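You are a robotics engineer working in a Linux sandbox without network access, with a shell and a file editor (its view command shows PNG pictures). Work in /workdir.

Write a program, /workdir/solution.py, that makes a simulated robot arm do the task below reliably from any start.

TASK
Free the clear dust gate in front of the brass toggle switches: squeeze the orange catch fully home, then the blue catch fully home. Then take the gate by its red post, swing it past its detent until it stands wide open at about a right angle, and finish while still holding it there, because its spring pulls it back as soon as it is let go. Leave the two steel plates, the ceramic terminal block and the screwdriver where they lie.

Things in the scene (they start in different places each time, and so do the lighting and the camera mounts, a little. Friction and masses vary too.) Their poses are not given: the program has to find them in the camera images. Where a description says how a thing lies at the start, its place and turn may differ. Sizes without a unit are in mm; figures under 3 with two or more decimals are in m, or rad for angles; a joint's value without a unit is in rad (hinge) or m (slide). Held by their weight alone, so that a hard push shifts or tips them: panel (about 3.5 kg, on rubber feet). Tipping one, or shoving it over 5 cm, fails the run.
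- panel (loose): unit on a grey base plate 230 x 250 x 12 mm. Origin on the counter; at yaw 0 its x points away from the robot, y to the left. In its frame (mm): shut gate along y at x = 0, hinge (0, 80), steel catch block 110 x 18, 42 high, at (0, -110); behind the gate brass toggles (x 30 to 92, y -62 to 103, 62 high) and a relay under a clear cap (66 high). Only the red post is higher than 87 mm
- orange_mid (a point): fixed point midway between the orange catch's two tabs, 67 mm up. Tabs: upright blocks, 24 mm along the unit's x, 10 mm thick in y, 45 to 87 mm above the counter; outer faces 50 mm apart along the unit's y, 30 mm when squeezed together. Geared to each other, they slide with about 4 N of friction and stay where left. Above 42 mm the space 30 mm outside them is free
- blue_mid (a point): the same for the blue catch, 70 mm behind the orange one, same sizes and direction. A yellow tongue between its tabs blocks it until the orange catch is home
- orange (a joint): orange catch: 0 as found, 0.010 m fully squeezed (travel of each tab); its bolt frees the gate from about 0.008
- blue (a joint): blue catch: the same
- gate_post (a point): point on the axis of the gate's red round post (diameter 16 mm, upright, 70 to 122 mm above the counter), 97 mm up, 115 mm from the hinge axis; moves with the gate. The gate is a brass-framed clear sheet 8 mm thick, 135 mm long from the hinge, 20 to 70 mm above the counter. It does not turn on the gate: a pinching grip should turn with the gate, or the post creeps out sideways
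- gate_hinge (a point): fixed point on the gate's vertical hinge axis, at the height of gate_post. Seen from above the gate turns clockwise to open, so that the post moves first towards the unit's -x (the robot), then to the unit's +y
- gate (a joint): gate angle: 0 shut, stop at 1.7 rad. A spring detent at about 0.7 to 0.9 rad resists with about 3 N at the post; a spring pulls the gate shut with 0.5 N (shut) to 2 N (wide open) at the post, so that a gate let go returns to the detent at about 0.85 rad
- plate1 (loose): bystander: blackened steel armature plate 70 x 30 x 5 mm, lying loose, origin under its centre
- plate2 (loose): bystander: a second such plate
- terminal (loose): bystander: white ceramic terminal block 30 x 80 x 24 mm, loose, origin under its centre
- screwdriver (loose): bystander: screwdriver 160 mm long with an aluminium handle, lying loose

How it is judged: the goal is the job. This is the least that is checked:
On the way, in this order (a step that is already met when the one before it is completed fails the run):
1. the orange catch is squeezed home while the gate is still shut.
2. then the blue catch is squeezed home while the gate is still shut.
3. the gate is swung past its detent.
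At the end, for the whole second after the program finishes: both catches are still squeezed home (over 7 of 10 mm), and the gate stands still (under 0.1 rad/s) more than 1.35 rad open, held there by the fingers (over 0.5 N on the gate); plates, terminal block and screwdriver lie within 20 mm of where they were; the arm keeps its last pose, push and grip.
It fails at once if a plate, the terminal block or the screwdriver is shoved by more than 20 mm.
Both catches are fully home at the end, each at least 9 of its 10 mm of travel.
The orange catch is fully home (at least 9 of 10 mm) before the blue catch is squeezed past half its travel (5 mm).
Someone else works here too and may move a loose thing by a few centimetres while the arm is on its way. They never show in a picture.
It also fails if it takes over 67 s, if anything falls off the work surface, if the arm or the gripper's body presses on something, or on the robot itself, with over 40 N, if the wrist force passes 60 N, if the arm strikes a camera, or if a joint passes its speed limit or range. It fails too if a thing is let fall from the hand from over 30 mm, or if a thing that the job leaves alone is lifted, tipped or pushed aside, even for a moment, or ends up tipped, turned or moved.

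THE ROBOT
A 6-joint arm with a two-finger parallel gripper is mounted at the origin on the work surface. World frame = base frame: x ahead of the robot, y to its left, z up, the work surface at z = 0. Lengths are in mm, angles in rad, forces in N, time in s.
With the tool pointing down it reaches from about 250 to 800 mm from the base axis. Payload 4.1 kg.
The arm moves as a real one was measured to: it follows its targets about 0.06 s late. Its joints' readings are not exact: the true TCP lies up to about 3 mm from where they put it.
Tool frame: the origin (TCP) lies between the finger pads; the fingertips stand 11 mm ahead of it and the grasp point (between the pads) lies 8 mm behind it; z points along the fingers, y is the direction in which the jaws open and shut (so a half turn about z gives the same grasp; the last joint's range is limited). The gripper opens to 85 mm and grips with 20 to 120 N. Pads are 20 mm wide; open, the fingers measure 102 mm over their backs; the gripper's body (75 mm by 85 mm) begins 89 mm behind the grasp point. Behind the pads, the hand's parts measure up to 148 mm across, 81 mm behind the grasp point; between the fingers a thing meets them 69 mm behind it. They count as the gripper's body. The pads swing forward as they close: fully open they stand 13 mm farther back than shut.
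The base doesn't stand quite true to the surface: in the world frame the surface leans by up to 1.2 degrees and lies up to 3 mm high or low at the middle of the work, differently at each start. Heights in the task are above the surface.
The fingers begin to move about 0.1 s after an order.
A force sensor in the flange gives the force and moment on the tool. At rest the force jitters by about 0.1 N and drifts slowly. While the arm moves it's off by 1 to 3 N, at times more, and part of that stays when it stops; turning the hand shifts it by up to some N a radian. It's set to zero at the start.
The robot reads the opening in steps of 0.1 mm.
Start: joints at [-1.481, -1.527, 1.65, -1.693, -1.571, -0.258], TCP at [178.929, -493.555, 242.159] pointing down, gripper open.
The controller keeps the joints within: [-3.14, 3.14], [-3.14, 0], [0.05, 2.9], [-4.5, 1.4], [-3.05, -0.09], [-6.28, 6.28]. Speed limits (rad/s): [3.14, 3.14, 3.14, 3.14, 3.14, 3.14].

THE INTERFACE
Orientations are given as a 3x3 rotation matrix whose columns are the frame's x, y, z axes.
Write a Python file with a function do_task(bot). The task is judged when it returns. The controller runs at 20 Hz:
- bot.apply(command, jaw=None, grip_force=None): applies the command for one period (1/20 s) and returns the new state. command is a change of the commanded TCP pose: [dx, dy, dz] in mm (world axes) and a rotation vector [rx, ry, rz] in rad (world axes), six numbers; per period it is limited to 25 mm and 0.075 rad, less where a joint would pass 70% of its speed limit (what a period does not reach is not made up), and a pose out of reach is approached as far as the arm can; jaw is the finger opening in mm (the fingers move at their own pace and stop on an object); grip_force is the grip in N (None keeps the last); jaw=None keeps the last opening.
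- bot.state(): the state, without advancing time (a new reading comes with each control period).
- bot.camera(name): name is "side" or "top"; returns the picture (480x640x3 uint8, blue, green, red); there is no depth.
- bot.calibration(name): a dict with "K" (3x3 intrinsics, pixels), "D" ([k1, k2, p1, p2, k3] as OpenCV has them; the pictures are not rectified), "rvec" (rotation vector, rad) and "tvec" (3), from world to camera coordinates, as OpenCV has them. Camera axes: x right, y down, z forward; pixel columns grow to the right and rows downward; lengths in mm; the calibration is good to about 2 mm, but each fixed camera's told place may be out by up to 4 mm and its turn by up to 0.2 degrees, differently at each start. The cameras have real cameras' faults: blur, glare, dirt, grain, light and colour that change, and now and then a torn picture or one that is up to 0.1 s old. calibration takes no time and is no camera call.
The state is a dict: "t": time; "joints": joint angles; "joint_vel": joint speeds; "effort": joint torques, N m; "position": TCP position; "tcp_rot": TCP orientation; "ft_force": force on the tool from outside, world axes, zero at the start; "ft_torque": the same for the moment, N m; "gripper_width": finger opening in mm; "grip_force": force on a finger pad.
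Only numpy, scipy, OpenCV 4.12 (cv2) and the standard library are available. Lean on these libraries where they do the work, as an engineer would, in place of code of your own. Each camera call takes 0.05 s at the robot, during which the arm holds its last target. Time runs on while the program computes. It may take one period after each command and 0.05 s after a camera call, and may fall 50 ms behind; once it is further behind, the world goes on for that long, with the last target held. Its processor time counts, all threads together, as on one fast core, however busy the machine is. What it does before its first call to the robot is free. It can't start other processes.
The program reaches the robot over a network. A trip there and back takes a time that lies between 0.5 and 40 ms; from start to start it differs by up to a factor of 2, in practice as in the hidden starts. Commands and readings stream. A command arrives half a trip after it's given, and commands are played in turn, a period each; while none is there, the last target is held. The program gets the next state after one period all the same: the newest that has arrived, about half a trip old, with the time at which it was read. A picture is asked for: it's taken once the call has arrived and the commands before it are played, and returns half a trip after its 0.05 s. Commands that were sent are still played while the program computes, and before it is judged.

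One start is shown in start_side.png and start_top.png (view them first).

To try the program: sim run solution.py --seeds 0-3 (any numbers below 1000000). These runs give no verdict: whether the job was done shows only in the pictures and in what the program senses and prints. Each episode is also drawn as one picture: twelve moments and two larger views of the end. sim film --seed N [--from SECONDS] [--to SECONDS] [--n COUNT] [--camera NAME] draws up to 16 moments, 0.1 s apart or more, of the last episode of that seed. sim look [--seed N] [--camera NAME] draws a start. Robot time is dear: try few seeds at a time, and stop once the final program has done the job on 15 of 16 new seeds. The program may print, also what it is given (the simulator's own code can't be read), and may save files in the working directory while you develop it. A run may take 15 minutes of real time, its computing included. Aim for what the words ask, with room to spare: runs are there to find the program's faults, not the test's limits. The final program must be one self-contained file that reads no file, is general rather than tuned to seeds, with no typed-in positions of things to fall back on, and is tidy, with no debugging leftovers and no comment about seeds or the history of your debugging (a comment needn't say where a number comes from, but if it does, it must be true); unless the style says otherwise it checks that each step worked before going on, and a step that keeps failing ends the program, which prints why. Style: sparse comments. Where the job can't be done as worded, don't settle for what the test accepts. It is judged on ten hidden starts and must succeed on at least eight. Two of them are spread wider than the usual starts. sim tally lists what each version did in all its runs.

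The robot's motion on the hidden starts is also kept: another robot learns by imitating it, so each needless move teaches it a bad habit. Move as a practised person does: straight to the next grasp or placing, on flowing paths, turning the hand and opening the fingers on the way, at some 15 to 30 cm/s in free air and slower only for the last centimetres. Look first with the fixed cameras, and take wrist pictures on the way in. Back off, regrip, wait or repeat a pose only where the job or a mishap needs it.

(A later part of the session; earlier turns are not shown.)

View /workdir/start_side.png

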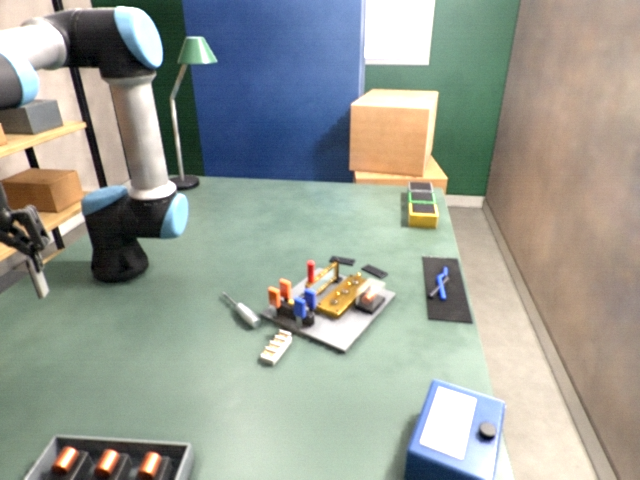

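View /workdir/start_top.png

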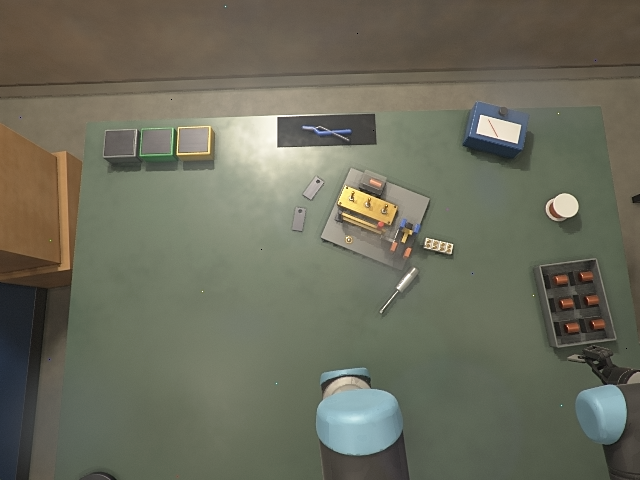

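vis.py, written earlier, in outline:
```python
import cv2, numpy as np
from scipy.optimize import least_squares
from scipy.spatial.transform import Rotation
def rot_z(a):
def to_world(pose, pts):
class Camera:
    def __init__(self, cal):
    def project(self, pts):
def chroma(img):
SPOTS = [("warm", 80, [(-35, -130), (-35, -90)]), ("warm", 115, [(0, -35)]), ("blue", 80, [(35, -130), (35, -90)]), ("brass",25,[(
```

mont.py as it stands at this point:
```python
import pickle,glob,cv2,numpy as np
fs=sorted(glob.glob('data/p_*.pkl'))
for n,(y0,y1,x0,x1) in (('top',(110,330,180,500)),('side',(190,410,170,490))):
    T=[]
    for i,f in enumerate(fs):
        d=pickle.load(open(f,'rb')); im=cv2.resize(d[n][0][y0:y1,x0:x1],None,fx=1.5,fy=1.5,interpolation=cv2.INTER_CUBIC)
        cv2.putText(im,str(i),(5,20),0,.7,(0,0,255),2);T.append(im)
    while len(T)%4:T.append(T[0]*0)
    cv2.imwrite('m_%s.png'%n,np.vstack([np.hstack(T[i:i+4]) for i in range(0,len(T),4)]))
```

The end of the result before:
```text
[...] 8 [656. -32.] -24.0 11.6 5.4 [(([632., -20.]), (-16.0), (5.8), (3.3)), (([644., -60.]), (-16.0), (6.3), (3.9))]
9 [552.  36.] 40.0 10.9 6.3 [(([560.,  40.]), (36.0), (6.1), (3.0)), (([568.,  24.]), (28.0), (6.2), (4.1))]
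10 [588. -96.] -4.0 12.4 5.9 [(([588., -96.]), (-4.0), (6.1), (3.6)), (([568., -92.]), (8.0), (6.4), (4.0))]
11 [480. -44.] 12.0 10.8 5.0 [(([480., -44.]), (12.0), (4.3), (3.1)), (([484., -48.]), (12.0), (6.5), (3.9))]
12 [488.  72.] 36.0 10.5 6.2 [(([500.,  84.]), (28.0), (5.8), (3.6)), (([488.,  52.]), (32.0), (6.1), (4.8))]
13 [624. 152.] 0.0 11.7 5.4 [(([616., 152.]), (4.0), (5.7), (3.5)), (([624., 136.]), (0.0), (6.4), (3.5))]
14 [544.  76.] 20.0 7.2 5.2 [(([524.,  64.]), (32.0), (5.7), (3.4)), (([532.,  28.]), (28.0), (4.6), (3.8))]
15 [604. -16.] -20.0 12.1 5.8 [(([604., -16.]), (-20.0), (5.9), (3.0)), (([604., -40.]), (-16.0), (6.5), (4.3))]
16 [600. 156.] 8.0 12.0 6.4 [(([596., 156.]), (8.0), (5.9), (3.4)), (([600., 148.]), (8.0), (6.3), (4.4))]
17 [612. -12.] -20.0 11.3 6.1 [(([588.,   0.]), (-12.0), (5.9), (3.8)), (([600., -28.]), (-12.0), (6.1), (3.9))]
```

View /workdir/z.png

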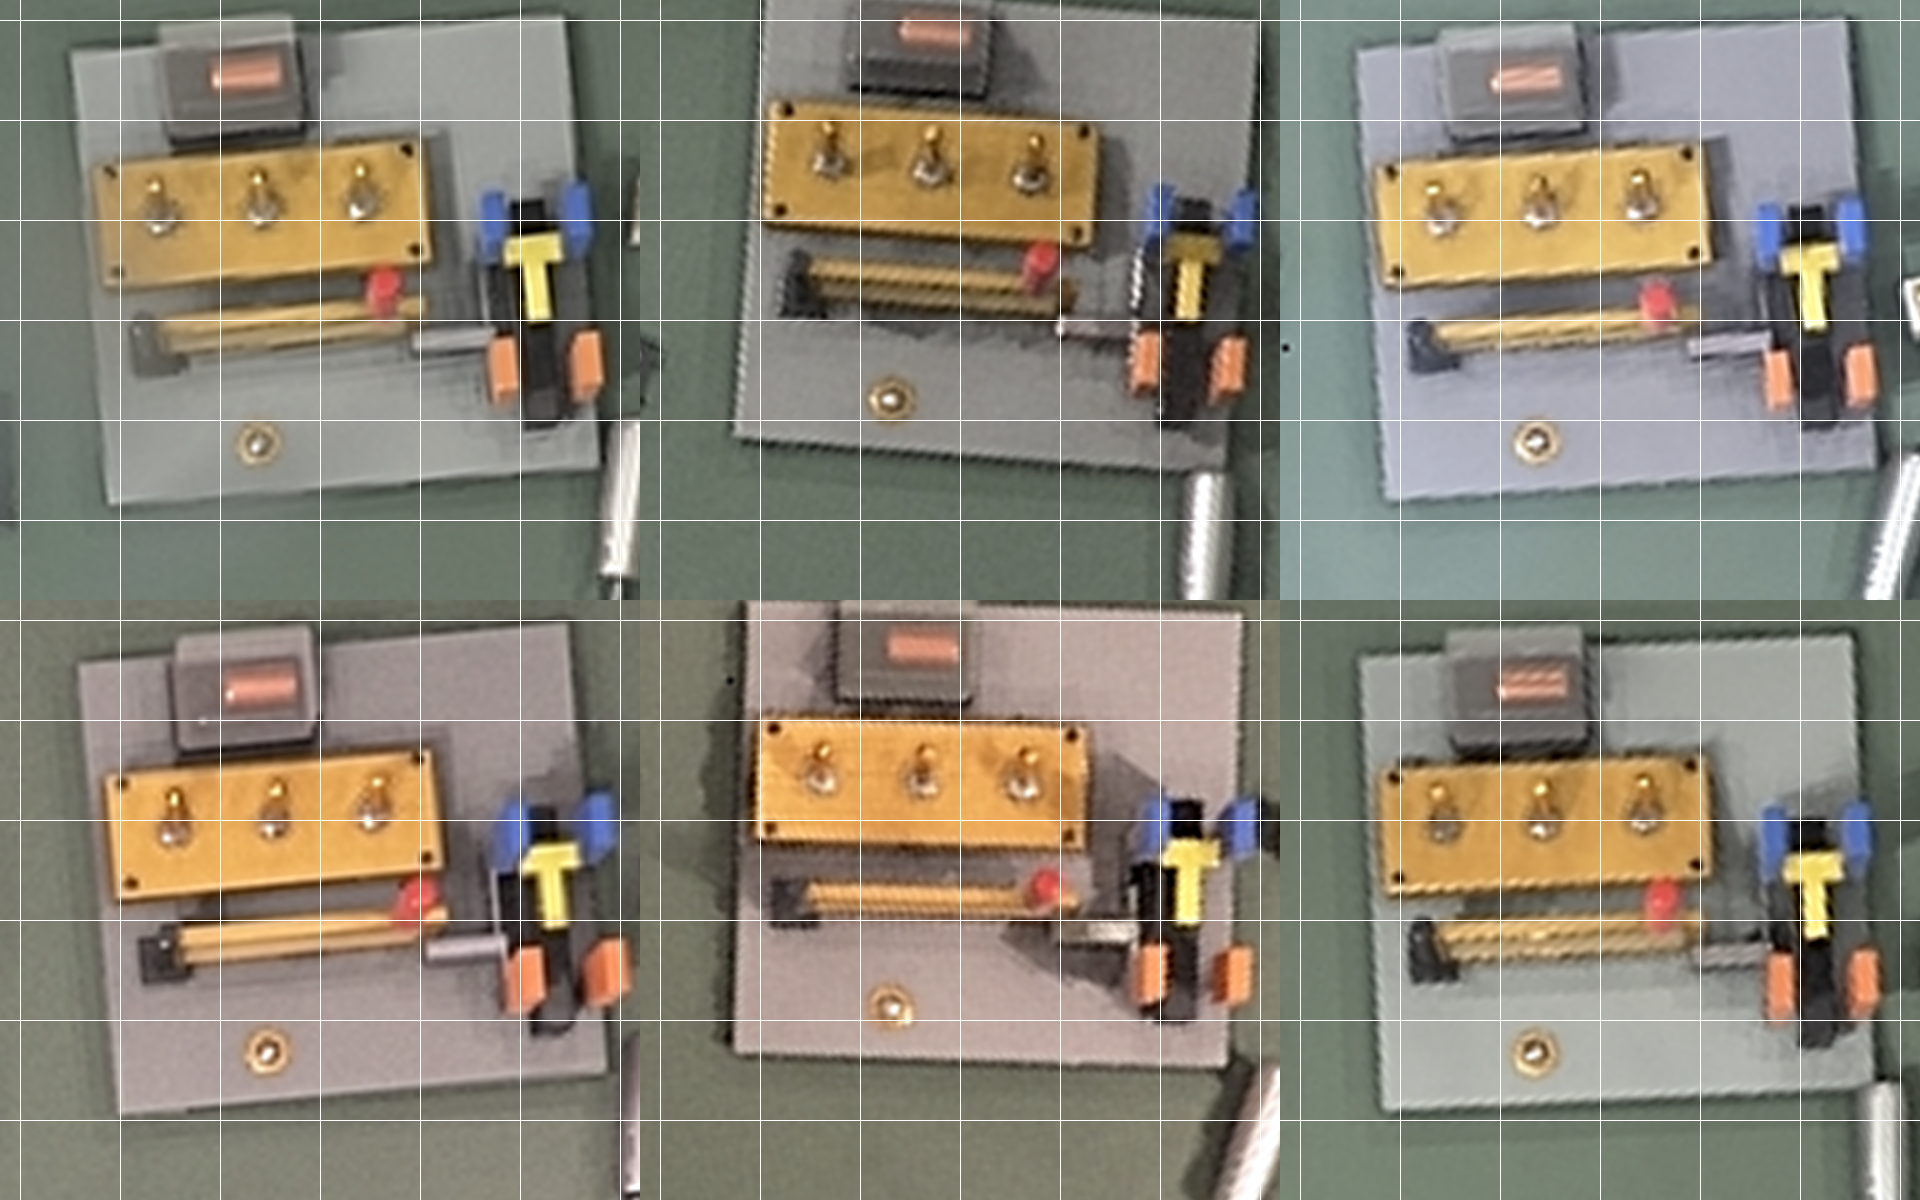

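```bash
cd /workdir; cat >> vis.py <<'E'

def box(x0, x1, y0, y1, z0, z1):
    return np.array([(x, y, z) for x in (x0, x1) for y in (y0, y1) for z in (z0, z1)], float)
def cylinder(x, y, r, z0, z1):
    return np.array([(x + r * np.cos(a), y + r * np.sin(a), z) for a in np.arange(12) * np.pi / 6 for z in (z0, z1)])

GREY, BRASS, YELLOW, ORANGE, BLUE, RED = (0, 0), (45, 95), (15, 120), (95, 55), (-35, -85), (125, 0)
G=dict(ox=-35,bx=35,cy=-110,bz=24,bx0=30,bx1=92,by0=-62,by1=103,px=0,py=-35,tz=52)
def model():
    g=G
    tabs=lambda x,c:[(box(x-12,x+12,g['cy']+s-5,g['cy']+s+5,45,87),c) for s in(-20,20)]
    low=[(box(g['bx0'],g['bx1'],g['by0'],g['by1'],12,g['bz']),BRASS)]
    low+=[(cylinder(61,y,8,g['bz'],g['bz']+8),GREY) for y in(-30,20,70)]
    low+=[(box(-4,4,-55,72,20,26),BRASS),(box(-4,4,-55,-49,20,70),BRASS),(box(-4,4,66,72,20,70),BRASS),(box(-4,4,-55,72,64,70),BRASS),(box(-55,55,-119,-101,12,42),GREY)]
    up=tabs(g['ox'],ORANGE)+tabs(g['bx'],BLUE)+[(cylinder(g['px'],g['py'],8,70,122),RED),(box(-10,20,-115,-105,44,g['tz']),YELLOW),(box(20,32,-124,-96,44,g['tz']),YELLOW)]
    return low,up
MARKS=[box(-47,-23,-135,-85,45,87),box(23,47,-135,-85,45,87),box(-8,8,-43,-27,75,122),box(30,92,-62,-20,12,24),box(30,92,60,103,12,24)]
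def render(cam,pose,org,size,ss=3):
    low,up=model()
    eye=(cam.centre-pose[:3])@rot_z(pose[3])
    up=sorted(up,key=lambda p:-np.linalg.norm((p[0].mean(0)-eye)[:2]))
    im=np.zeros((size[1]*ss,size[0]*ss,2),np.float32)
    for pts,c in low+up:
        uv=(cam.project(to_world(pose,pts))-org+.5)*ss-.5
        cv2.fillConvexPoly(im,cv2.convexHull(np.rint(uv*16).astype(np.int32)),c,shift=4)
    return cv2.GaussianBlur(cv2.resize(im,tuple(size),interpolation=cv2.INTER_AREA),(0,0),1.0)
def match(cam,ch,pose,reach):
    uvs=[cam.project(to_world(pose,m)) for m in MARKS]
    al=np.vstack(uvs); org=np.floor(al.min(0)).astype(int)-8; size=np.ceil(al.max(0)).astype(int)+8-org
    im=render(cam,pose,org,size); out=[]
    for i,(m,uv) in enumerate(zip(MARKS,uvs)):
        lo=np.rint(uv.min(0)).astype(int)-3; hi=np.rint(uv.max(0)).astype(int)+4
        if (lo<reach).any() or (hi+reach>ch.shape[1::-1]).any(): continue
        t=im[lo[1]-org[1]:hi[1]-org[1],lo[0]-org[0]:hi[0]-org[0]]
        s=cv2.matchTemplate(ch[lo[1]-reach:hi[1]+reach,lo[0]-reach:hi[0]+reach],t,cv2.TM_CCOEFF_NORMED)
        _,sc,_,(u,v)=cv2.minMaxLoc(s)
        if not(0<u<2*reach and 0<v<2*reach): continue
        sub=lambda a,b,c:.5*(a-c)/(a-2*b+c-1e-9)
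        d=np.array([u+sub(*s[v,u-1:u+2]),v+sub(*s[v-1:v+2,u])])-reach
        c=m.mean(0); out.append((cam,c,cam.project(to_world(pose,c))[0]+d,sc,i,d))
    return out
def fit(cams,chs,pose,reaches=(9,4,3)):
    for r in reaches:
        ms=[m for c,ch in zip(cams,chs) for m in match(c,ch,pose,r)]
        good=[m for m in ms if m[3]>.6]
        f=lambda p:np.r_[np.concatenate([m[0].project(to_world(p,m[1]))[0]-m[2] for m in good]),p[2]/5]
        pose=least_squares(f,pose,loss='soft_l1',f_scale=1.,x_scale=[1,1,1,.01]).x
    return pose,ms
E
cat > t2.py <<'E'
from vis import *
import pickle,glob,time
np.set_printoptions(precision=2,suppress=True,linewidth=200)
P=np.load('P.npy');T=[];R={}
for i,f in enumerate(sorted(glob.glob('data/p_*.pkl'))):
    d=pickle.load(open(f,'rb')); cams=[Camera(d['cal_'+n]) for n in('top','side')]; ims=[d[n][0] for n in('top','side')]
    chs=[cv2.GaussianBlur(chroma(m),(0,0),.6) for m in ims]
    t=time.time();p,ms=fit(cams,chs,P[i]);t=time.time()-t
    print(i,p[:3],np.degrees(p[3]).round(1),np.array([m[3] for m in ms]),round(t,3))
    for k,c in enumerate(cams):
        mm=[m for m in ms if m[0] is c]; mean=np.mean([m[5] for m in mm],0); print('     ',mean,end='')
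        for m in mm:R.setdefault((k,m[4]),[]).append(m[5]-mean)
    print()
    if i in(0,4,5,10,11,14):
        col=[]
        for c,ch,im in zip(cams,chs,ims):
            o=np.rint(c.project(to_world(p,[20,-15,50]))[0]).astype(int)-[60,55]
            r=render(c,p,o,(120,110)); v=lambda x:np.clip(np.dstack([128-x[...,1],128+0*x[...,0],128+x[...,0]]),0,255).astype('u1')
            col+= [im[o[1]:o[1]+110,o[0]:o[0]+120],v(ch[o[1]:o[1]+110,o[0]:o[0]+120]),v(r)]
        T.append(np.hstack(col))
for k in sorted(R):print(k,np.median(R[k],0),np.std(R[k],0))
cv2.imwrite('z.png',cv2.resize(np.vstack(T),None,fx=2.7,fy=2.7,interpolation=cv2.INTER_CUBIC))
E
python3 t2.py
```

View /workdir/z.png

```text
0 [586.91 233.62  -6.95] 47.4 [0.97 0.97 0.89 0.94 0.91 0.8  0.86 0.81 0.89] 0.373
      [-0.01  0.04]      [0.29 0.33]
1 [576.9   27.37   1.82] -4.1 [0.97 0.98 0.88 0.94 0.9  0.87 0.86 0.85 0.83] 0.313
      [-0.2  -0.92]      [-1.29  0.22]
2 [514.42 -13.45  -0.49] -12.3 [0.95 0.92 0.87 0.91 0.91 0.9  0.89 0.93] 0.357
      [-0.24 -0.66]      [-0.65 -0.04]
3 [570.79 110.27   4.68] 18.5 [0.94 0.94 0.81 0.93 0.92 0.86 0.89 0.83 0.91 0.8 ] 0.373
      [ 0.03 -0.1 ]      [-0.19 -0.26]
4 [573.5  -73.16   0.71] -23.4 [0.95 0.92 0.85 0.95 0.93 0.82 0.88 0.93 0.8  0.63] 0.309
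      [ 0.06 -0.06]      [ 0.01 -0.24]
5 [490.79  84.5   -4.07] -8.3 [0.96 0.97 0.91 0.96 0.95 0.81 0.77 0.68 0.7 ] 0.304
      [-0.22 -0.42]      [-0.86 -0.18]
6 [518.95   7.07   5.53] 8.0 [0.94 0.93 0.92 0.94 0.91 0.93 0.92 0.87 0.96 0.59] 0.383
      [0.14 0.19]      [ 0.2  -0.06]
7 [567.12 197.12   1.57] -11.6 [0.79 0.96 0.91 0.94 0.91 0.8  0.88 0.91] 0.332
      [-0.26 -1.67]      [-1.71  0.79]
8 [642.3  -26.39   0.04] -19.9 [0.95 0.95 0.86 0.94 0.94 0.8  0.89 0.92 0.92 0.75] 0.326
      [-0.2  -0.83]      [-0.73  0.11]
9 [563.45  44.63   4.94] 33.1 [0.92 0.93 0.89 0.91 0.79 0.85 0.84 0.89 0.8 ] 0.383
      [ 0.1  -1.04]      [-0.27  0.14]
10 [576.17 -96.15   8.67] 1.7 [0.96 0.98 0.94 0.94 0.94 0.85 0.88 0.89 0.9  0.84] 0.563
      [ 0.17 -0.01]      [ 0.03 -0.22]
11 [475.96 -49.31   2.99] 16.3 [0.73 0.8  0.89 0.9  0.88 0.93 0.91 0.95 0.95 0.8 ] 0.381
      [0.23 0.41]      [ 0.39 -0.23]
12 [488.11  76.3    5.43] 35.1 [0.94 0.95 0.91 0.94 0.93 0.83 0.93 0.87 0.95 0.81] 0.351
      [-0.24 -1.52]      [-1.31  0.1 ]
13 [626.62 152.65   2.08] -1.9 [0.94 0.95 0.79 0.93 0.91 0.91 0.78 0.87 0.76] 0.287
      [-0.16 -1.1 ]      [-1.67  0.26]
14 [534.92  70.05  -0.97] 28.9 [0.93 0.91 0.88 0.95 0.96 0.77 0.9  0.81 0.85] 0.325
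      [-0.18 -0.38]      [-1.34 -0.15]
15 [612.03 -19.84   5.91] -23.1 [0.93 0.94 0.82 0.93 0.94 0.84 0.91 0.93 0.92 0.63] 0.434
      [ 0.14 -0.36]      [-0.35 -0.15]
16 [585.63 155.94  -0.96] 14.9 [0.94 0.95 0.76 0.93 0.93 0.84 0.93 0.87 0.94 0.82] 0.448
      [-0.11 -0.36]      [-0.49  0.19]
17 [603.51  -5.68  -4.48] -17.4 [0.95 0.97 0.88 0.94 0.93 0.81 0.79 0.88 0.69] 0.406
      [-0.09 -0.23]      [-0.53  0.26]
(0, 0) [ 0.01 -0.07] [0.23 0.37]
(0, 1) [0.1  0.17] [0.25 0.24]
(0, 2) [-0.2  -0.08] [0.18 0.2 ]
(0, 3) [-0.21  0.17] [0.12 0.28]
(0, 4) [ 0.11 -0.13] [0.41 0.34]
(1, 0) [0.12 0.7 ] [0.39 0.39]
(1, 1) [ 0.02 -0.24] [0.26 0.37]
(1, 2) [0.27 0.15] [0.38 0.87]
(1, 3) [-0.13 -0.66] [0.53 0.74]
(1, 4) [-0.25 -0.24] [0.4  0.66]
```

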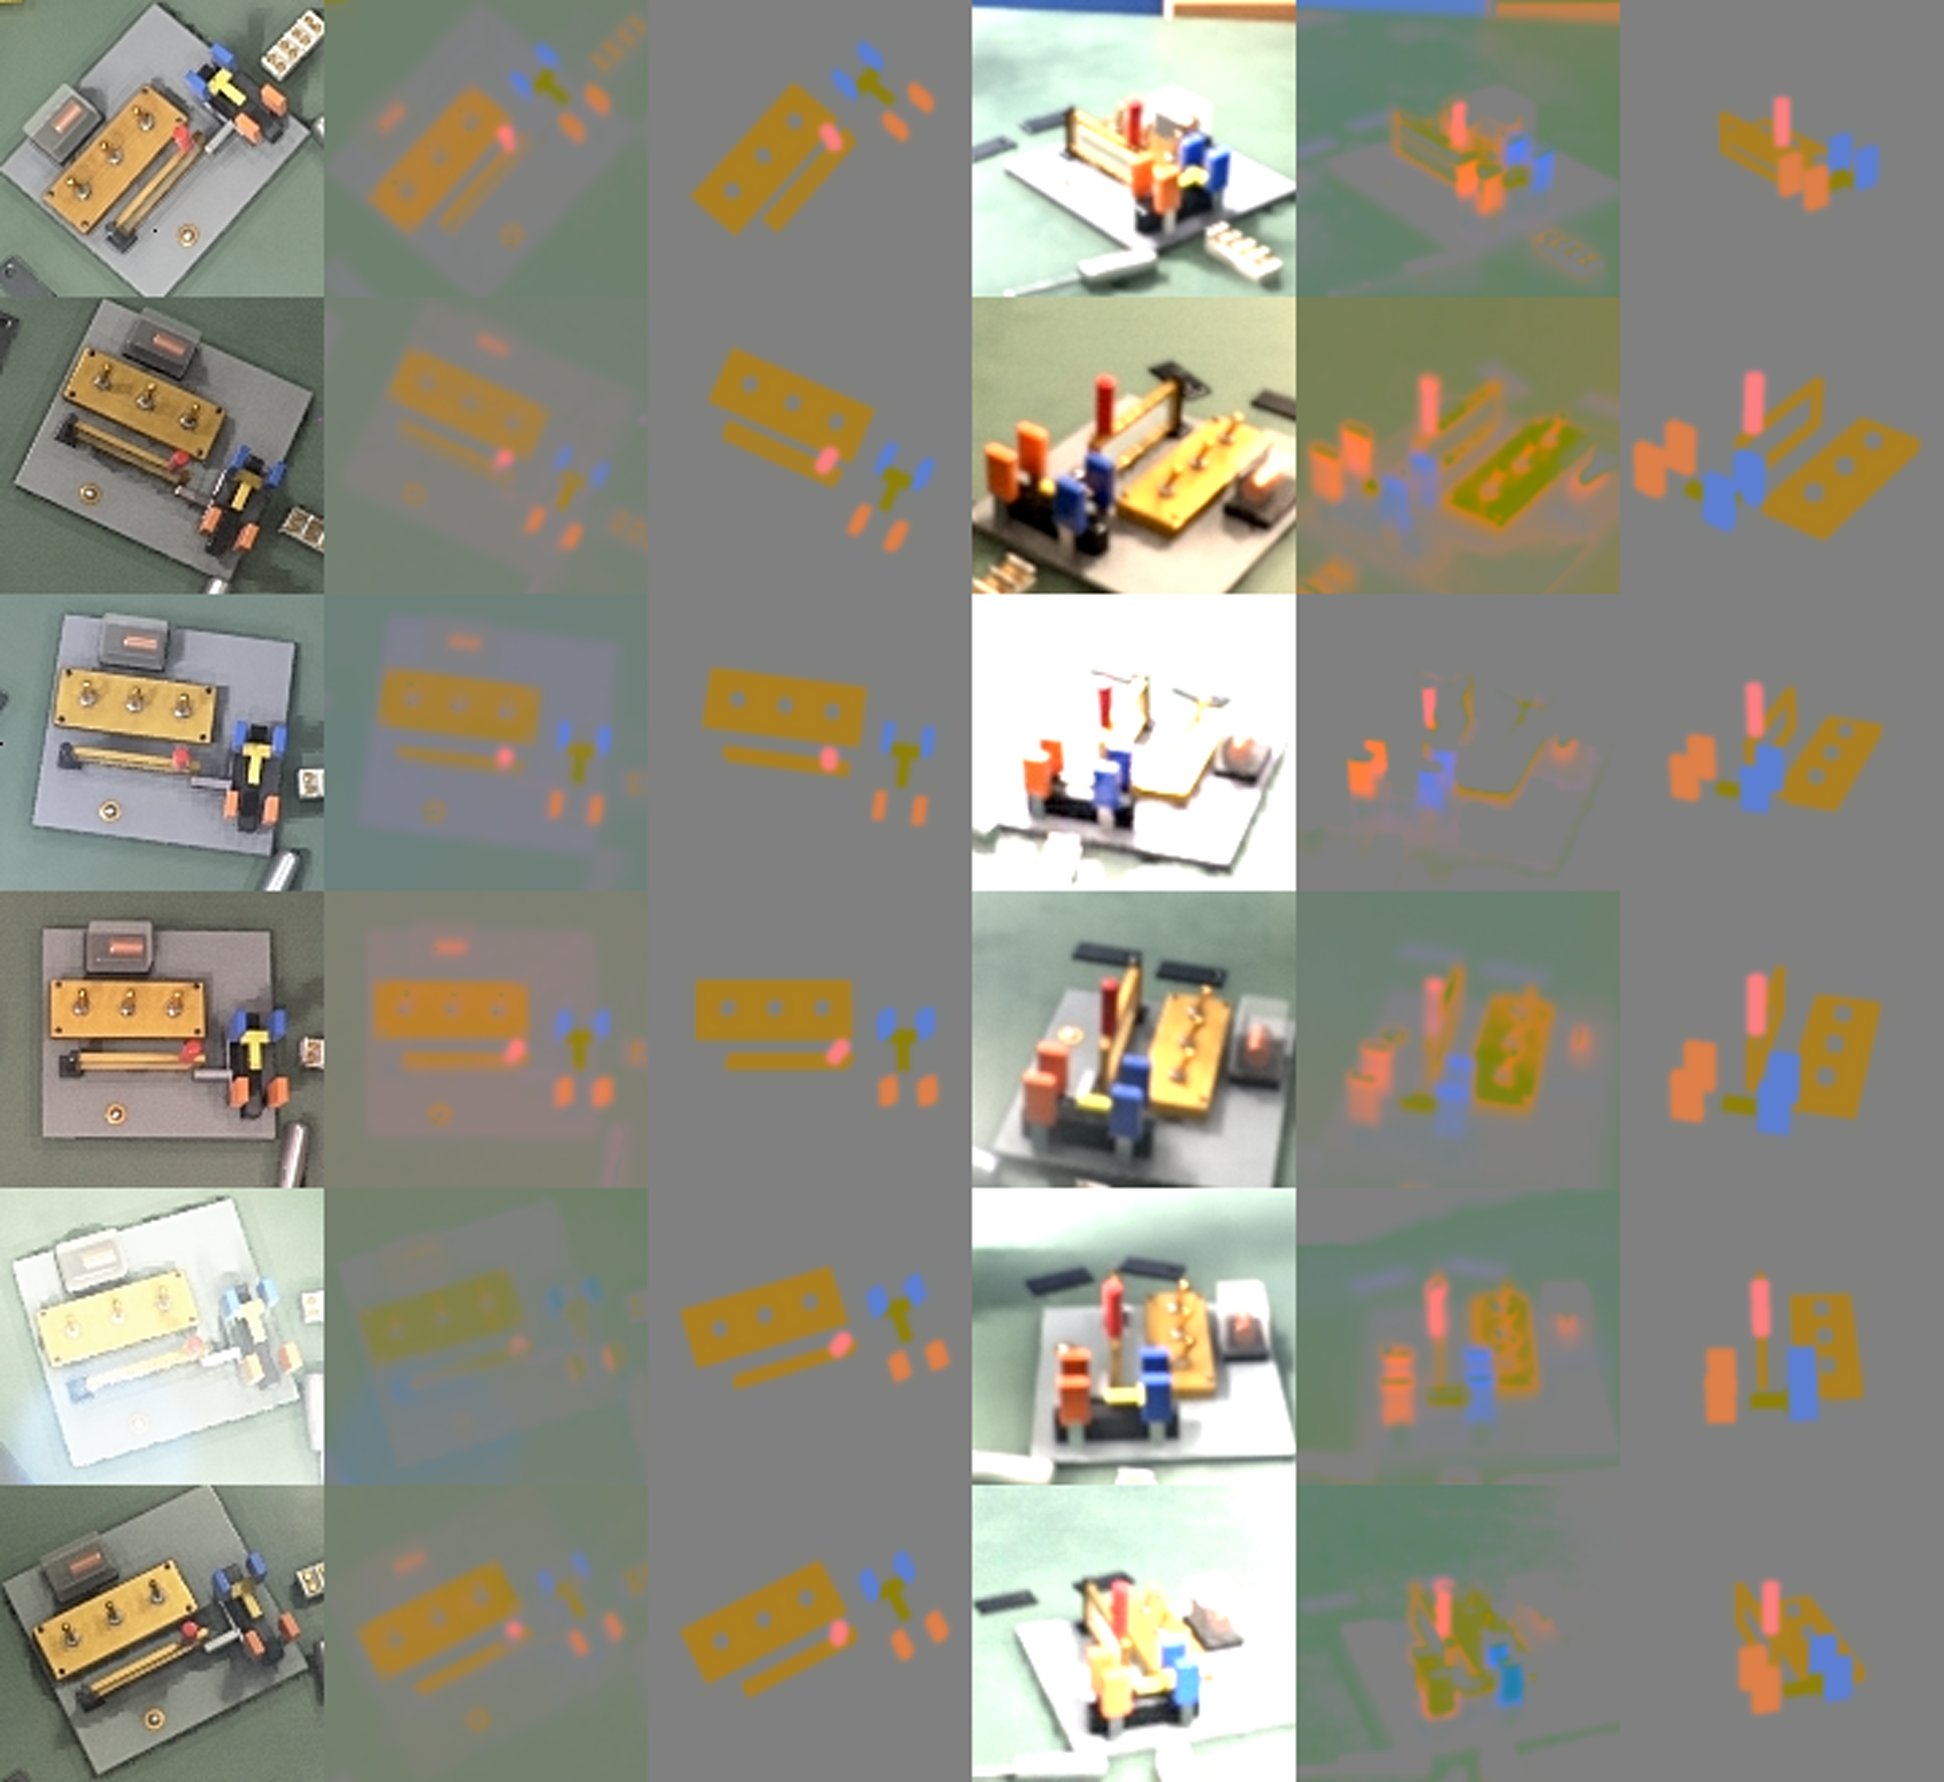

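```bash
cd /workdir; cat > solution.py <<'E'
"""Squeeze the orange and blue catches, then swing the dust gate open and hold it.

The panel's pose is (x, y, z, yaw). It is found by matching a coloured model to
both fixed cameras and is refined by touch at each grasp. Units: mm, rad, N, s.
"""
import cv2
import numpy as np
from scipy.interpolate import BSpline
from scipy.optimize import least_squares
from scipy.spatial.transform import Rotation

DT = 0.05
UP = np.array([0.0, 0.0, 1.0])

# Places of the TCP, in the panel's frame.
ORANGE_GRASP = np.array([-35.0, -110.0, 70.0])
BLUE_GRASP = np.array([35.0, -110.0, 70.0])
POST_GRASP = np.array([0.0, -35.0, 99.0])
HINGE = np.array([0.0, 80.0, 99.0])
CLEAR_Z = 150.0
LOOK_Z = 180.0

TABS_HOME, POST_WIDTH = 30.0, 16.0
CATCH_JAW, POST_JAW = 72.0, 48.0
CATCH_GRIP, POST_GRIP = 25.0, 30.0
OPEN_ANGLE = 1.55
TRIES = 3


class Failure(Exception):
    pass


def rot_z(angle):
    return Rotation.from_rotvec(angle * UP).as_matrix()


def to_world(pose, points):
    return np.asarray(points, float) @ rot_z(pose[3]).T + pose[:3]


def wrap(angle, period=2 * np.pi):
    return (angle + period / 2) % period - period / 2


def dead_band(value, width):
    return value - np.clip(value, -width, width)


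# ---------------------------------------------------------------- vision

def box(x0, x1, y0, y1, z0, z1):
    return np.array([(x, y, z) for x in (x0, x1) for y in (y0, y1) for z in (z0, z1)], float)


def cylinder(x, y, radius, z0, z1):
    angles = np.arange(8) * np.pi / 4
    return np.array([(x + radius * np.cos(a), y + radius * np.sin(a), z)
                     for a in angles for z in (z0, z1)])


# Colours are (red - green, green - blue).
GREY, BRASS, YELLOW = (0, 0), (45, 95), (15, 120)
ORANGE, BLUE, RED = (95, 55), (-35, -85), (125, 0)

LOW_PARTS = [
    (box(30, 92, -62, 103, 12, 24), BRASS),
    *[(cylinder(61, y, 8, 24, 32), GREY) for y in (-30, 20, 70)],
    (box(-4, 4, -55, 72, 20, 26), BRASS), (box(-4, 4, -55, -49, 20, 70), BRASS),
    (box(-4, 4, 66, 72, 20, 70), BRASS), (box(-4, 4, -55, 72, 64, 70), BRASS),
    (box(-55, 55, -119, -101, 12, 42), GREY),
]
MARKS = {
    "orange": box(-47, -23, -135, -85, 45, 87),
    "blue": box(23, 47, -135, -85, 45, 87),
    "post": box(-8, 8, -43, -27, 75, 122),
    "brass right": box(30, 92, -62, -20, 12, 24),
    "brass left": box(30, 92, 60, 103, 12, 24),
}
# For the coarse search: colour cue, height and places of the coloured spots.
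SPOTS = [
    ("warm", 72, [(-35, -130), (-35, -90)]),
    ("blue", 72, [(35, -130), (35, -90)]),
    ("warm", 105, [(0, -35)]),
    ("brass", 24, [(61, -45), (61, -5), (61, 45), (61, 86)]),
]


def high_parts(gaps):
    parts = [(cylinder(0, -35, 8, 70, 122), RED),
             (box(-10, 20, -115, -105, 44, 52), YELLOW), (box(20, 32, -124, -96, 44, 52), YELLOW)]
    for x, colour, gap in zip((-35, 35), (ORANGE, BLUE), gaps):
        for y in (-105 - gap / 2, -115 + gap / 2):
            parts.append((box(x - 12, x + 12, y - 5, y + 5, 45, 87), colour))
    return parts


class Camera:
    def __init__(self, bot, name, marks, noise):
        self.bot, self.name, self.marks, self.noise = bot, name, marks, noise
        cal = bot.calibration(name)
        self.K, self.D, self.rvec, self.tvec = (
            np.asarray(cal[key], float) for key in ("K", "D", "rvec", "tvec"))
        self.R = cv2.Rodrigues(self.rvec)[0]
        self.centre = -self.R.T @ self.tvec
        self.bias = np.zeros(2)  # calibration error near the panel, pixels
        self.chroma = None

    def snap(self):
        blue, green, red = cv2.split(self.bot.camera(self.name).astype(np.float32))
        self.chroma = cv2.GaussianBlur(cv2.merge([red - green, green - blue]), (0, 0), 0.6)

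    def project(self, points):
        pixels = cv2.projectPoints(points.reshape(-1, 3), self.rvec, self.tvec, self.K, self.D)[0]
        return pixels[:, 0] + self.bias

    def cues(self):
        local = cv2.GaussianBlur(self.chroma, (0, 0), 1.5) - cv2.blur(self.chroma, (41, 41))
        rg, gb = cv2.split(local)
        return {"warm": rg - 0.5 * np.maximum(gb - rg, 0),
                "blue": -gb - 0.5 * np.maximum(rg, 0),
                "brass": np.minimum(gb - 0.5 * np.maximum(rg - gb, 0), 30)}

    def plan_view(self, image, corner, step, cells):
        """Resample an image on a level grid whose rows run along x and columns along y."""
        to_camera = np.column_stack([self.R[:, 1] * step, self.R[:, 0] * step,
                                     self.R @ corner + self.tvec])
        maps = cv2.initUndistortRectifyMap(self.K, self.D, np.linalg.inv(to_camera), np.eye(3),
                                           (cells[1], cells[0]), cv2.CV_32FC1)
        return cv2.remap(image, *maps, cv2.INTER_LINEAR)

    def render(self, pose, gaps, corner, size, fine=3):
        eye = (self.centre - pose[:3]) @ rot_z(pose[3])
        parts = LOW_PARTS + sorted(high_parts(gaps),
                                   key=lambda part: -np.linalg.norm((part[0].mean(0) - eye)[:2]))
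        pixels = self.project(to_world(pose, np.vstack([points for points, _ in parts])))
        pixels = np.rint(((pixels - corner + 0.5) * fine - 0.5) * 16).astype(np.int32)
        ends = np.cumsum([len(points) for points, _ in parts])
        image = np.zeros((size[1] * fine, size[0] * fine, 2), np.float32)
        for outline, (_, colour) in zip(np.split(pixels, ends[:-1]), parts):
            cv2.fillConvexPoly(image, cv2.convexHull(outline), colour, shift=4)
        image = cv2.resize(image, tuple(size), interpolation=cv2.INTER_AREA)
        return cv2.GaussianBlur(image, (0, 0), 1.0)

    def match(self, pose, gaps, reach):
        """Rows of (x, y, z in the panel, pixel column, row) for the marks seen near the pose."""
        marks = np.array([MARKS[name] for name in self.marks])
        outlines = self.project(to_world(pose, marks)).reshape(len(marks), -1, 2)
        corner = outlines.min((0, 1)).astype(int) - 8
        model = self.render(pose, gaps, corner, outlines.max((0, 1)).astype(int) + 8 - corner)
        centres = marks.mean(1)
        found = []
        for centre, pixel, outline in zip(centres, self.project(to_world(pose, centres)), outlines):
            low = np.rint(outline.min(0)).astype(int) - 3
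            high = np.rint(outline.max(0)).astype(int) + 4
            if (low < reach).any() or (high + reach > self.chroma.shape[1::-1]).any():
                continue
            scores = cv2.matchTemplate(crop(self.chroma, low - reach, high + reach),
                                       crop(model, low - corner, high - corner),
                                       cv2.TM_CCOEFF_NORMED)
            _, score, _, (u, v) = cv2.minMaxLoc(scores)
            if score > 0.65 and 0 < u < 2 * reach and 0 < v < 2 * reach:
                peak = (u + vertex(*scores[v, u - 1:u + 2]), v + vertex(*scores[v - 1:v + 2, u]))
                found.append([*centre, *(pixel + peak - reach)])
        return np.reshape(found, (-1, 5))


def crop(image, low, high):
    return image[low[1]:high[1], low[0]:high[0]]


def vertex(before, peak, after):
    return 0.5 * (before - after) / (before - 2 * peak + after - 1e-9)


def search(cameras, centre, reach, yaws, step=4):
    """The pose on a grid at which the panel's coloured spots best meet the pictures."""
    margin = 140 // step
    inner = np.array(reach) // step * 2 + 1
    corner = centre[:2] - (inner // 2 + margin) * step
    cues = [camera.cues() for camera in cameras]
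    views = [sum(camera.plan_view(np.tanh(cue[name] / 70), np.r_[corner, centre[2] + z],
                                  step, inner + 2 * margin) for camera, cue in zip(cameras, cues))
             for name, z, _ in SPOTS]
    best_score, best = -np.inf, None
    for yaw in yaws:
        turn = rot_z(yaw)[:2, :2].T / step
        votes = sum(view[i:i + inner[0], j:j + inner[1]] for view, spot in zip(views, SPOTS)
                    for i, j in np.rint(spot[2] @ turn).astype(int) + margin)
        _, score, _, (j, i) = cv2.minMaxLoc(votes)
        if score > best_score:
            place = corner + (np.array([i, j]) + margin) * step
            best_score, best = score, np.array([*place, centre[2], yaw])
    return best


def refine(cameras, pose, gaps, height_sd, bias_sd):
    """Fit the pose and the cameras' biases to the marks; None unless three marks agree."""
    height = pose[2]
    for reach in (7, 4):
        seen = [camera.match(pose, gaps, reach) for camera in cameras]
        if sum(map(len, seen)) < 2:
            return None

        def misses(x):
            return np.vstack([camera.project(to_world(x[:4], rows[:, :3])) + bias - rows[:, 3:]
                              for camera, rows, bias in zip(cameras, seen, x[4:].reshape(-1, 2))
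                              if len(rows)])

        noise = np.repeat([camera.noise for camera in cameras], list(map(len, seen)))[:, None]
        x = least_squares(
            lambda x: np.r_[(misses(x) / noise).ravel(), (x[2] - height) / height_sd, x[4:] / bias_sd],
            np.r_[pose, np.zeros(2 * len(cameras))], loss="soft_l1", f_scale=2.0,
            x_scale="jac", ftol=1e-3, max_nfev=12).x
        pose = x[:4]
    if np.sum(np.linalg.norm(misses(x), axis=1) < 2.0) < 3:
        return None
    return pose, x[4:].reshape(-1, 2)


class Panel:
    def __init__(self, bot):
        self.cameras = [Camera(bot, "top", list(MARKS), 0.3),
                        Camera(bot, "side", ["orange", "blue", "post"], 0.6)]
        self.gaps = [50.0, 50.0]  # over the orange and the blue tabs
        self.seen = None
        self.felt = np.zeros(3)  # where the fingers found it, less where it was seen

    @property
    def pose(self):
        return self.seen + np.r_[self.felt, 0.0]

    def place(self, point, z=None):
        return to_world(self.pose, point if z is None else [*point[:2], z])

    def snap(self):
        for camera in self.cameras:
            camera.snap()

    def find(self):
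        for _ in range(2 * TRIES):
            self.snap()
            guess = search(self.cameras, np.array([550.0, 0.0, 0.0]), (300, 450),
                           np.radians(np.arange(-180, 180, 4)))
            fit = refine(self.cameras, guess, self.gaps, height_sd=3.0, bias_sd=1.0)
            if fit is not None:
                self.seen = fit[0]
                for camera, bias in zip(self.cameras, fit[1]):
                    camera.bias = bias
                return
        raise Failure("the panel is not to be seen")

    def follow(self):
        """Look again, as someone may have moved the panel."""
        for _ in range(2 * TRIES):
            self.snap()
            fit = refine(self.cameras, self.seen, self.gaps, height_sd=0.3, bias_sd=0.1)
            if fit is not None and self.shift(fit[0]) < 3.0:
                return
            guess = search(self.cameras, self.seen[:3], (80, 80),
                           self.seen[3] + np.radians(np.arange(-30, 31, 3)))
            fit = refine(self.cameras, guess, self.gaps, height_sd=0.3, bias_sd=0.1)
            if fit is not None:
                self.seen = fit[0]
                return
        raise Failure("lost sight of the panel")

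    def shift(self, pose):
        grasps = [ORANGE_GRASP, BLUE_GRASP, POST_GRASP]
        return np.linalg.norm(to_world(pose, grasps) - to_world(self.seen, grasps), axis=1).max()


# ---------------------------------------------------------------- motion

def ease(s):
    s = np.clip(s, 0.0, 1.0)
    return s * s * (3 - 2 * s)


def hand_rotation(heading):
    """Fingers down, the jaws opening along the heading."""
    return Rotation.from_matrix(rot_z(heading) @ [[0, 1, 0], [1, 0, 0], [0, 0, -1]])


class Arm:
    def __init__(self, bot):
        self.bot = bot
        self.state = bot.state()
        self.target = np.array(self.state["position"], float)
        self.rotation = Rotation.from_matrix(self.state["tcp_rot"])
        self.zero = np.zeros(3)

    @property
    def heading(self):
        jaws = self.rotation.as_matrix()[:, 1]
        return np.arctan2(jaws[1], jaws[0])

    @property
    def force(self):
        return self.state["ft_force"] - self.zero

    @property
    def width(self):
        return self.state["gripper_width"]

    def tare(self):
        self.zero = np.array(self.state["ft_force"], float)

    def step(self, position=None, heading=None, jaw=None, grip=None):
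        position = self.target if position is None else position
        turn = np.zeros(3)
        if heading is not None:
            turn = (hand_rotation(heading) * self.rotation.inv()).as_rotvec()
        self.state = self.bot.apply(np.r_[position - self.target, turn], jaw, grip)
        self.target = np.array(position)
        self.rotation = Rotation.from_rotvec(turn) * self.rotation

    def move(self, points, heading, jaw=None, speed=280.0, end_speed=None, turn_over=(0.0, 1.0),
             jaw_from=0.0):
        """Follow the spline with these control points. Stop and return False on a knock."""
        control = np.vstack([self.target, points])
        degree = min(3, len(control) - 1)
        knots = np.r_[[0] * degree, np.linspace(0, 1, len(control) - degree + 1), [1] * degree]
        path = BSpline(knots, control, degree)(np.linspace(0, 1, 200))
        along = np.r_[0, np.cumsum(np.linalg.norm(np.diff(path, axis=0), axis=1) + 1e-6)]
        left = along[-1] - along
        start, turn = self.heading, wrap(heading - self.heading)
        share = ease((along / along[-1] - turn_over[0]) / (turn_over[1] - turn_over[0]))

        accel, turn_rate = 700.0, 1.35
        pace = np.minimum(speed, turn_rate / (np.abs(turn * np.gradient(share, along)) + 1e-9))
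        if end_speed is not None:
            pace = np.minimum(pace, np.sqrt(end_speed ** 2 + accel * np.maximum(left - 25, 0)))
        pace[[0, -1]] = 0.0
        for i in range(1, len(pace)):
            pace[i] = min(pace[i], np.sqrt(pace[i - 1] ** 2 + 2 * accel * (along[i] - along[i - 1])))
        for i in range(len(pace) - 2, -1, -1):
            pace[i] = min(pace[i], np.sqrt(pace[i + 1] ** 2 + 2 * accel * (along[i + 1] - along[i])))
        times = np.r_[0, np.cumsum(2 * np.diff(along) / (pace[1:] + pace[:-1]))]

        self.tare()
        for t in np.linspace(0, times[-1], int(times[-1] / DT) + 2)[1:]:
            position = np.array([np.interp(t, times, axis) for axis in path.T])
            late = np.interp(t, times, along) >= jaw_from * along[-1]
            self.step(position, start + turn * np.interp(t, times, share), jaw if late else None)
            if np.linalg.norm(self.force) > 14.0:
                self.step(np.array(self.state["position"], float))
                return False
        return True

    def pinch(self, touch_width, end_width, grip):
        """Close on a fixed thing, giving way along the jaws so that the hand centres on it."""
        axis = self.rotation.as_matrix()[:, 1]
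        jaw, still = self.width, 0
        for tick in range(80):
            jaw = max(jaw - (4.0 if jaw > touch_width + 14 else 1.8), end_width - 8)
            if tick <= 3:
                self.tare()
            push = dead_band(self.force @ axis, 1.0)
            before = self.width
            self.step(self.target + axis * np.clip(0.08 * push, -0.8, 0.8), jaw=jaw, grip=grip)
            settled = jaw < self.width - 4 and abs(self.width - before) < 0.15 and abs(push) < 1.5
            still = still + 1 if settled else 0
            if still >= 2 or self.width < end_width - 5:
                break
        return self.width

    def release(self, jaw):
        clear = min(self.width + 10, jaw - 2)
        for _ in range(20):
            self.step(jaw=jaw)
            if self.width > clear:
                return
        raise Failure("the fingers do not open")


# ---------------------------------------------------------------- the job

def jaws_along(arm, direction):
    return arm.heading + wrap(direction - arm.heading, np.pi)


def come_down(arm, panel, grasp, heading, jaw):
    above = panel.place(grasp, max(CLEAR_Z, arm.target[2] - 25))
    return arm.move([above, panel.place(grasp, grasp[2] + 40), panel.place(grasp)],
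                    heading, jaw, end_speed=90.0, turn_over=(0.0, 0.6))


def start_again(arm, panel, grasp, direction, jaw):
    arm.step(jaw=jaw)
    if arm.width < jaw - 12:
        arm.release(jaw)
    arm.move([np.r_[arm.target[:2], panel.pose[2] + LOOK_Z]], arm.heading)
    panel.follow()
    return come_down(arm, panel, grasp, jaws_along(arm, panel.pose[3] + direction), jaw)


def note_touch(arm, panel, grasp):
    axis = arm.rotation.as_matrix()[:, 1]
    panel.felt += axis * (axis @ (arm.target - panel.place(grasp)))


def reach_orange(arm, panel):
    above = panel.place(ORANGE_GRASP, LOOK_Z)
    bend = above + 0.15 * (arm.target - above) + 30 * UP
    if not arm.move([bend, above], jaws_along(arm, panel.pose[3] + np.pi / 2), CATCH_JAW):
        raise Failure("knocked into something on the way to the panel")
    panel.follow()
    return come_down(arm, panel, ORANGE_GRASP, jaws_along(arm, panel.pose[3] + np.pi / 2), CATCH_JAW)


def reach_blue(arm, panel):
    arm.release(CATCH_JAW)
    return arm.move([arm.target + 45 * UP, panel.place(BLUE_GRASP) + 45 * UP, panel.place(BLUE_GRASP)],
                    arm.heading, speed=180.0, end_speed=90.0)


def reach_post(arm, panel):
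    arm.release(POST_JAW)
    heading = jaws_along(arm, panel.pose[3] + np.pi / 2) + np.pi / 2
    points = [arm.target + 45 * UP, panel.place(BLUE_GRASP, CLEAR_Z), panel.place(POST_GRASP, CLEAR_Z + 10),
              panel.place(POST_GRASP, CLEAR_Z - 10), panel.place(POST_GRASP)]
    return arm.move(points, heading, speed=200.0, end_speed=90.0, turn_over=(0.2, 0.85))


def squeeze(arm, panel, index, name, grasp, arrived):
    for attempt in range(TRIES):
        if attempt:
            arrived = start_again(arm, panel, grasp, np.pi / 2, CATCH_JAW)
        if not arrived:
            why = "the fingers met something on the way down"
            continue
        width = arm.pinch(panel.gaps[index], TABS_HOME, CATCH_GRIP)
        if abs(width - TABS_HOME) < 1.2:
            panel.gaps[index] = TABS_HOME
            note_touch(arm, panel, grasp)
            return
        why = f"the fingers stopped at {width:.1f} mm"
    raise Failure(f"the {name} catch is not home: {why}")


def take_post(arm, panel, arrived):
    for attempt in range(TRIES):
        if attempt:
            arrived = start_again(arm, panel, POST_GRASP, 0.0, POST_JAW)
        if not arrived:
            why = "the fingers met something on the way down"
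            continue
        width = arm.pinch(POST_WIDTH, POST_WIDTH, POST_GRIP)
        if abs(width - POST_WIDTH) < 2.0:
            note_touch(arm, panel, POST_GRASP)
            return
        why = f"the fingers stopped at {width:.1f} mm"
    raise Failure(f"no hold on the post: {why}")


def swing(arm, panel):
    """Carry the post round the hinge, turning the hand with it and giving way along the gate."""
    hinge, heading = panel.place(HINGE), arm.heading
    spoke = arm.target - hinge
    radius = np.linalg.norm(spoke)
    spoke /= radius
    for s in np.linspace(0, 1, 47)[1:]:
        angle = OPEN_ANGLE * ease(s)
        outward = rot_z(-angle) @ spoke
        radius += np.clip(0.04 * dead_band(arm.force @ outward, 2.0), -0.5, 0.5)
        arm.step(hinge + radius * outward, heading - angle)
        if np.linalg.norm(arm.force) > 22.0:
            raise Failure(f"the gate is stuck at {angle:.2f} rad")
    for _ in range(5):
        arm.step()
    if abs(arm.width - POST_WIDTH) > 2.0:
        raise Failure("the post slipped out of the fingers")


def do_task(bot):
    arm, panel = Arm(bot), Panel(bot)
    try:
        panel.find()
        squeeze(arm, panel, 0, "orange", ORANGE_GRASP, reach_orange(arm, panel))
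        squeeze(arm, panel, 1, "blue", BLUE_GRASP, reach_blue(arm, panel))
        take_post(arm, panel, reach_post(arm, panel))
        swing(arm, panel)
        print("Both catches are home and the gate is held open.")
    except Failure as failure:
        print(f"Stopped: {failure}.")
E
cat > t3.py <<'E'
from solution import *
import solution as S
import pickle,glob,time
np.set_printoptions(precision=2,suppress=True,linewidth=200)
class B:
    def __init__(s,d):s.d=d;s.i=0;s.n=0
    def calibration(s,n):return s.d['cal_'+n]
    def camera(s,n):s.n+=1;return s.d[n][s.i]
for i,f in enumerate(sorted(glob.glob('data/p_*.pkl'))):
    b=B(pickle.load(open(f,'rb')));p=Panel(b)
    t=time.process_time();p.find();t=time.process_time()-t
    s0=p.seen.copy();b.i=1
    t2=time.process_time();p.follow();t2=time.process_time()-t2
    g=search(p.cameras, np.array([550.0, 0.0, 0.0]), (300, 450),np.radians(np.arange(-180, 180, 4)))
    g1=search(p.cameras[1:], s0[:3], (80, 80),s0[3]+np.radians(np.arange(-30, 31, 3)))
    r=refine(p.cameras[1:],g1,p.gaps,.3,.1)
    print(i,b.n,s0[:3],np.degrees(s0[3]).round(1),p.cameras[0].bias,p.cameras[1].bias,'t %.2f %.2f'%(t,t2),'shift %.1f coarse %.1f sidecoarse %.1f'%(p.shift(s0),p.shift(g),p.shift(g1)),r and (round(p.shift(r[0]),1),np.degrees(r[0][3]-s0[3]).round(1)))
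E
OMP_NUM_THREADS=1 python3 t3.py | sed 's/np.float64//g'
```

```text
0 4 [586.94 232.6   -3.54] 46.9 [-0.24  0.52] [0.36 0.85] t 0.37 0.17 shift 0.0 coarse 7.8 sidecoarse 18.7 ((2.3), (1.3))
1 4 [576.48  27.44   0.92] -3.6 [-0.11 -0.99] [-1.02 -0.21] t 0.33 0.16 shift 0.0 coarse 1.7 sidecoarse 5.7 ((1.9), (1.4))
2 4 [513.77 -13.98  -0.12] -12.0 [-0.33 -0.6 ] [-0.63  0.15] t 0.28 0.12 shift 0.0 coarse 4.3 sidecoarse 5.2 ((0.5), (0.3))
3 4 [572.06 112.04   0.96] 18.0 [ 0.57 -0.03] [-0.26 -0.72] t 0.28 0.12 shift 0.0 coarse 10.9 sidecoarse 21.0 ((1.1), (0.5))
4 4 [574.81 -73.45  -0.59] -24.6 [0.01 0.04] [0.17 0.41] t 0.23 0.13 shift 0.0 coarse 1.5 sidecoarse 9.6 ((1.4), (1.5))
5 4 [490.95  83.57  -2.64] -8.1 [-0.48 -0.24] [-0.42  0.72] t 0.22 0.13 shift 0.0 coarse 2.8 sidecoarse 2.9 ((1.2), (1.0))
6 4 [519.58   8.4    2.33] 7.8 [0.66 0.19] [ 0.11 -1.  ] t 0.24 0.11 shift 0.0 coarse 4.8 sidecoarse 22.0 ((0.6), (0.2))
7 4 [565.35 198.12  -0.86] -11.0 [ 0.06 -1.36] [-2.17 -0.29] t 0.24 0.11 shift 0.0 coarse 6.1 sidecoarse 10.8 ((0.6), (0.2))
8 4 [643.63 -27.15  -0.79] -20.7 [-0.3  -0.65] [-0.63  0.36] t 0.26 0.12 shift 0.0 coarse 4.0 sidecoarse 28.0 None
9 4 [566.74  46.23   2.  ] 31.1 [-0.1 -0.8] [-0.62 -0.24] t 0.26 0.15 shift 0.0 coarse 8.0 sidecoarse 26.4 ((1.3), (1.3))
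10 4 [577.36 -93.78   2.59] 1.0 [ 1.22 -0.1 ] [-0.11 -1.29] t 0.35 0.17 shift 0.0 coarse 6.5 sidecoarse 14.3 ((1.6), (0.7))
11 4 [476.43 -49.08   0.54] 16.2 [0.48 0.31] [ 0.19 -0.59] t 0.23 0.12 shift 0.0 coarse 1.9 sidecoarse 4.0 ((4.1), (0.8))
12 4 [489.21  77.88   1.88] 34.4 [ 0.14 -1.5 ] [-1.37 -0.46] t 0.27 0.13 shift 0.0 coarse 6.4 sidecoarse 28.8 ((1.6), (1.5))
13 4 [625.89 152.76   0.81] -1.0 [-0.08 -1.17] [-1.39 -0.29] t 0.27 0.11 shift 0.0 coarse 3.5 sidecoarse 5.7 ((0.6), (0.1))
14 4 [534.75  69.7   -0.58] 28.6 [-0.3  -0.71] [-0.75  0.25] t 0.27 0.11 shift 0.0 coarse 3.7 sidecoarse 39.9 None
15 4 [613.71 -18.94   1.54] -24.0 [ 0.46 -0.29] [-0.37 -0.72] t 0.25 0.15 shift 0.0 coarse 1.9 sidecoarse 28.1 ((0.2), (-0.2))
16 4 [585.7  154.65  -0.45] 14.7 [-0.54 -0.34] [-0.25  0.47] t 0.28 0.11 shift 0.0 coarse 8.4 sidecoarse 8.4 ((1.7), (-0.2))
17 4 [603.61  -6.2   -2.5 ] -17.0 [-0.31 -0.03] [-0.16  0.55] t 0.23 0.12 shift 0.0 coarse 3.4 sidecoarse 8.2 ((0.7), (-0.5))
```

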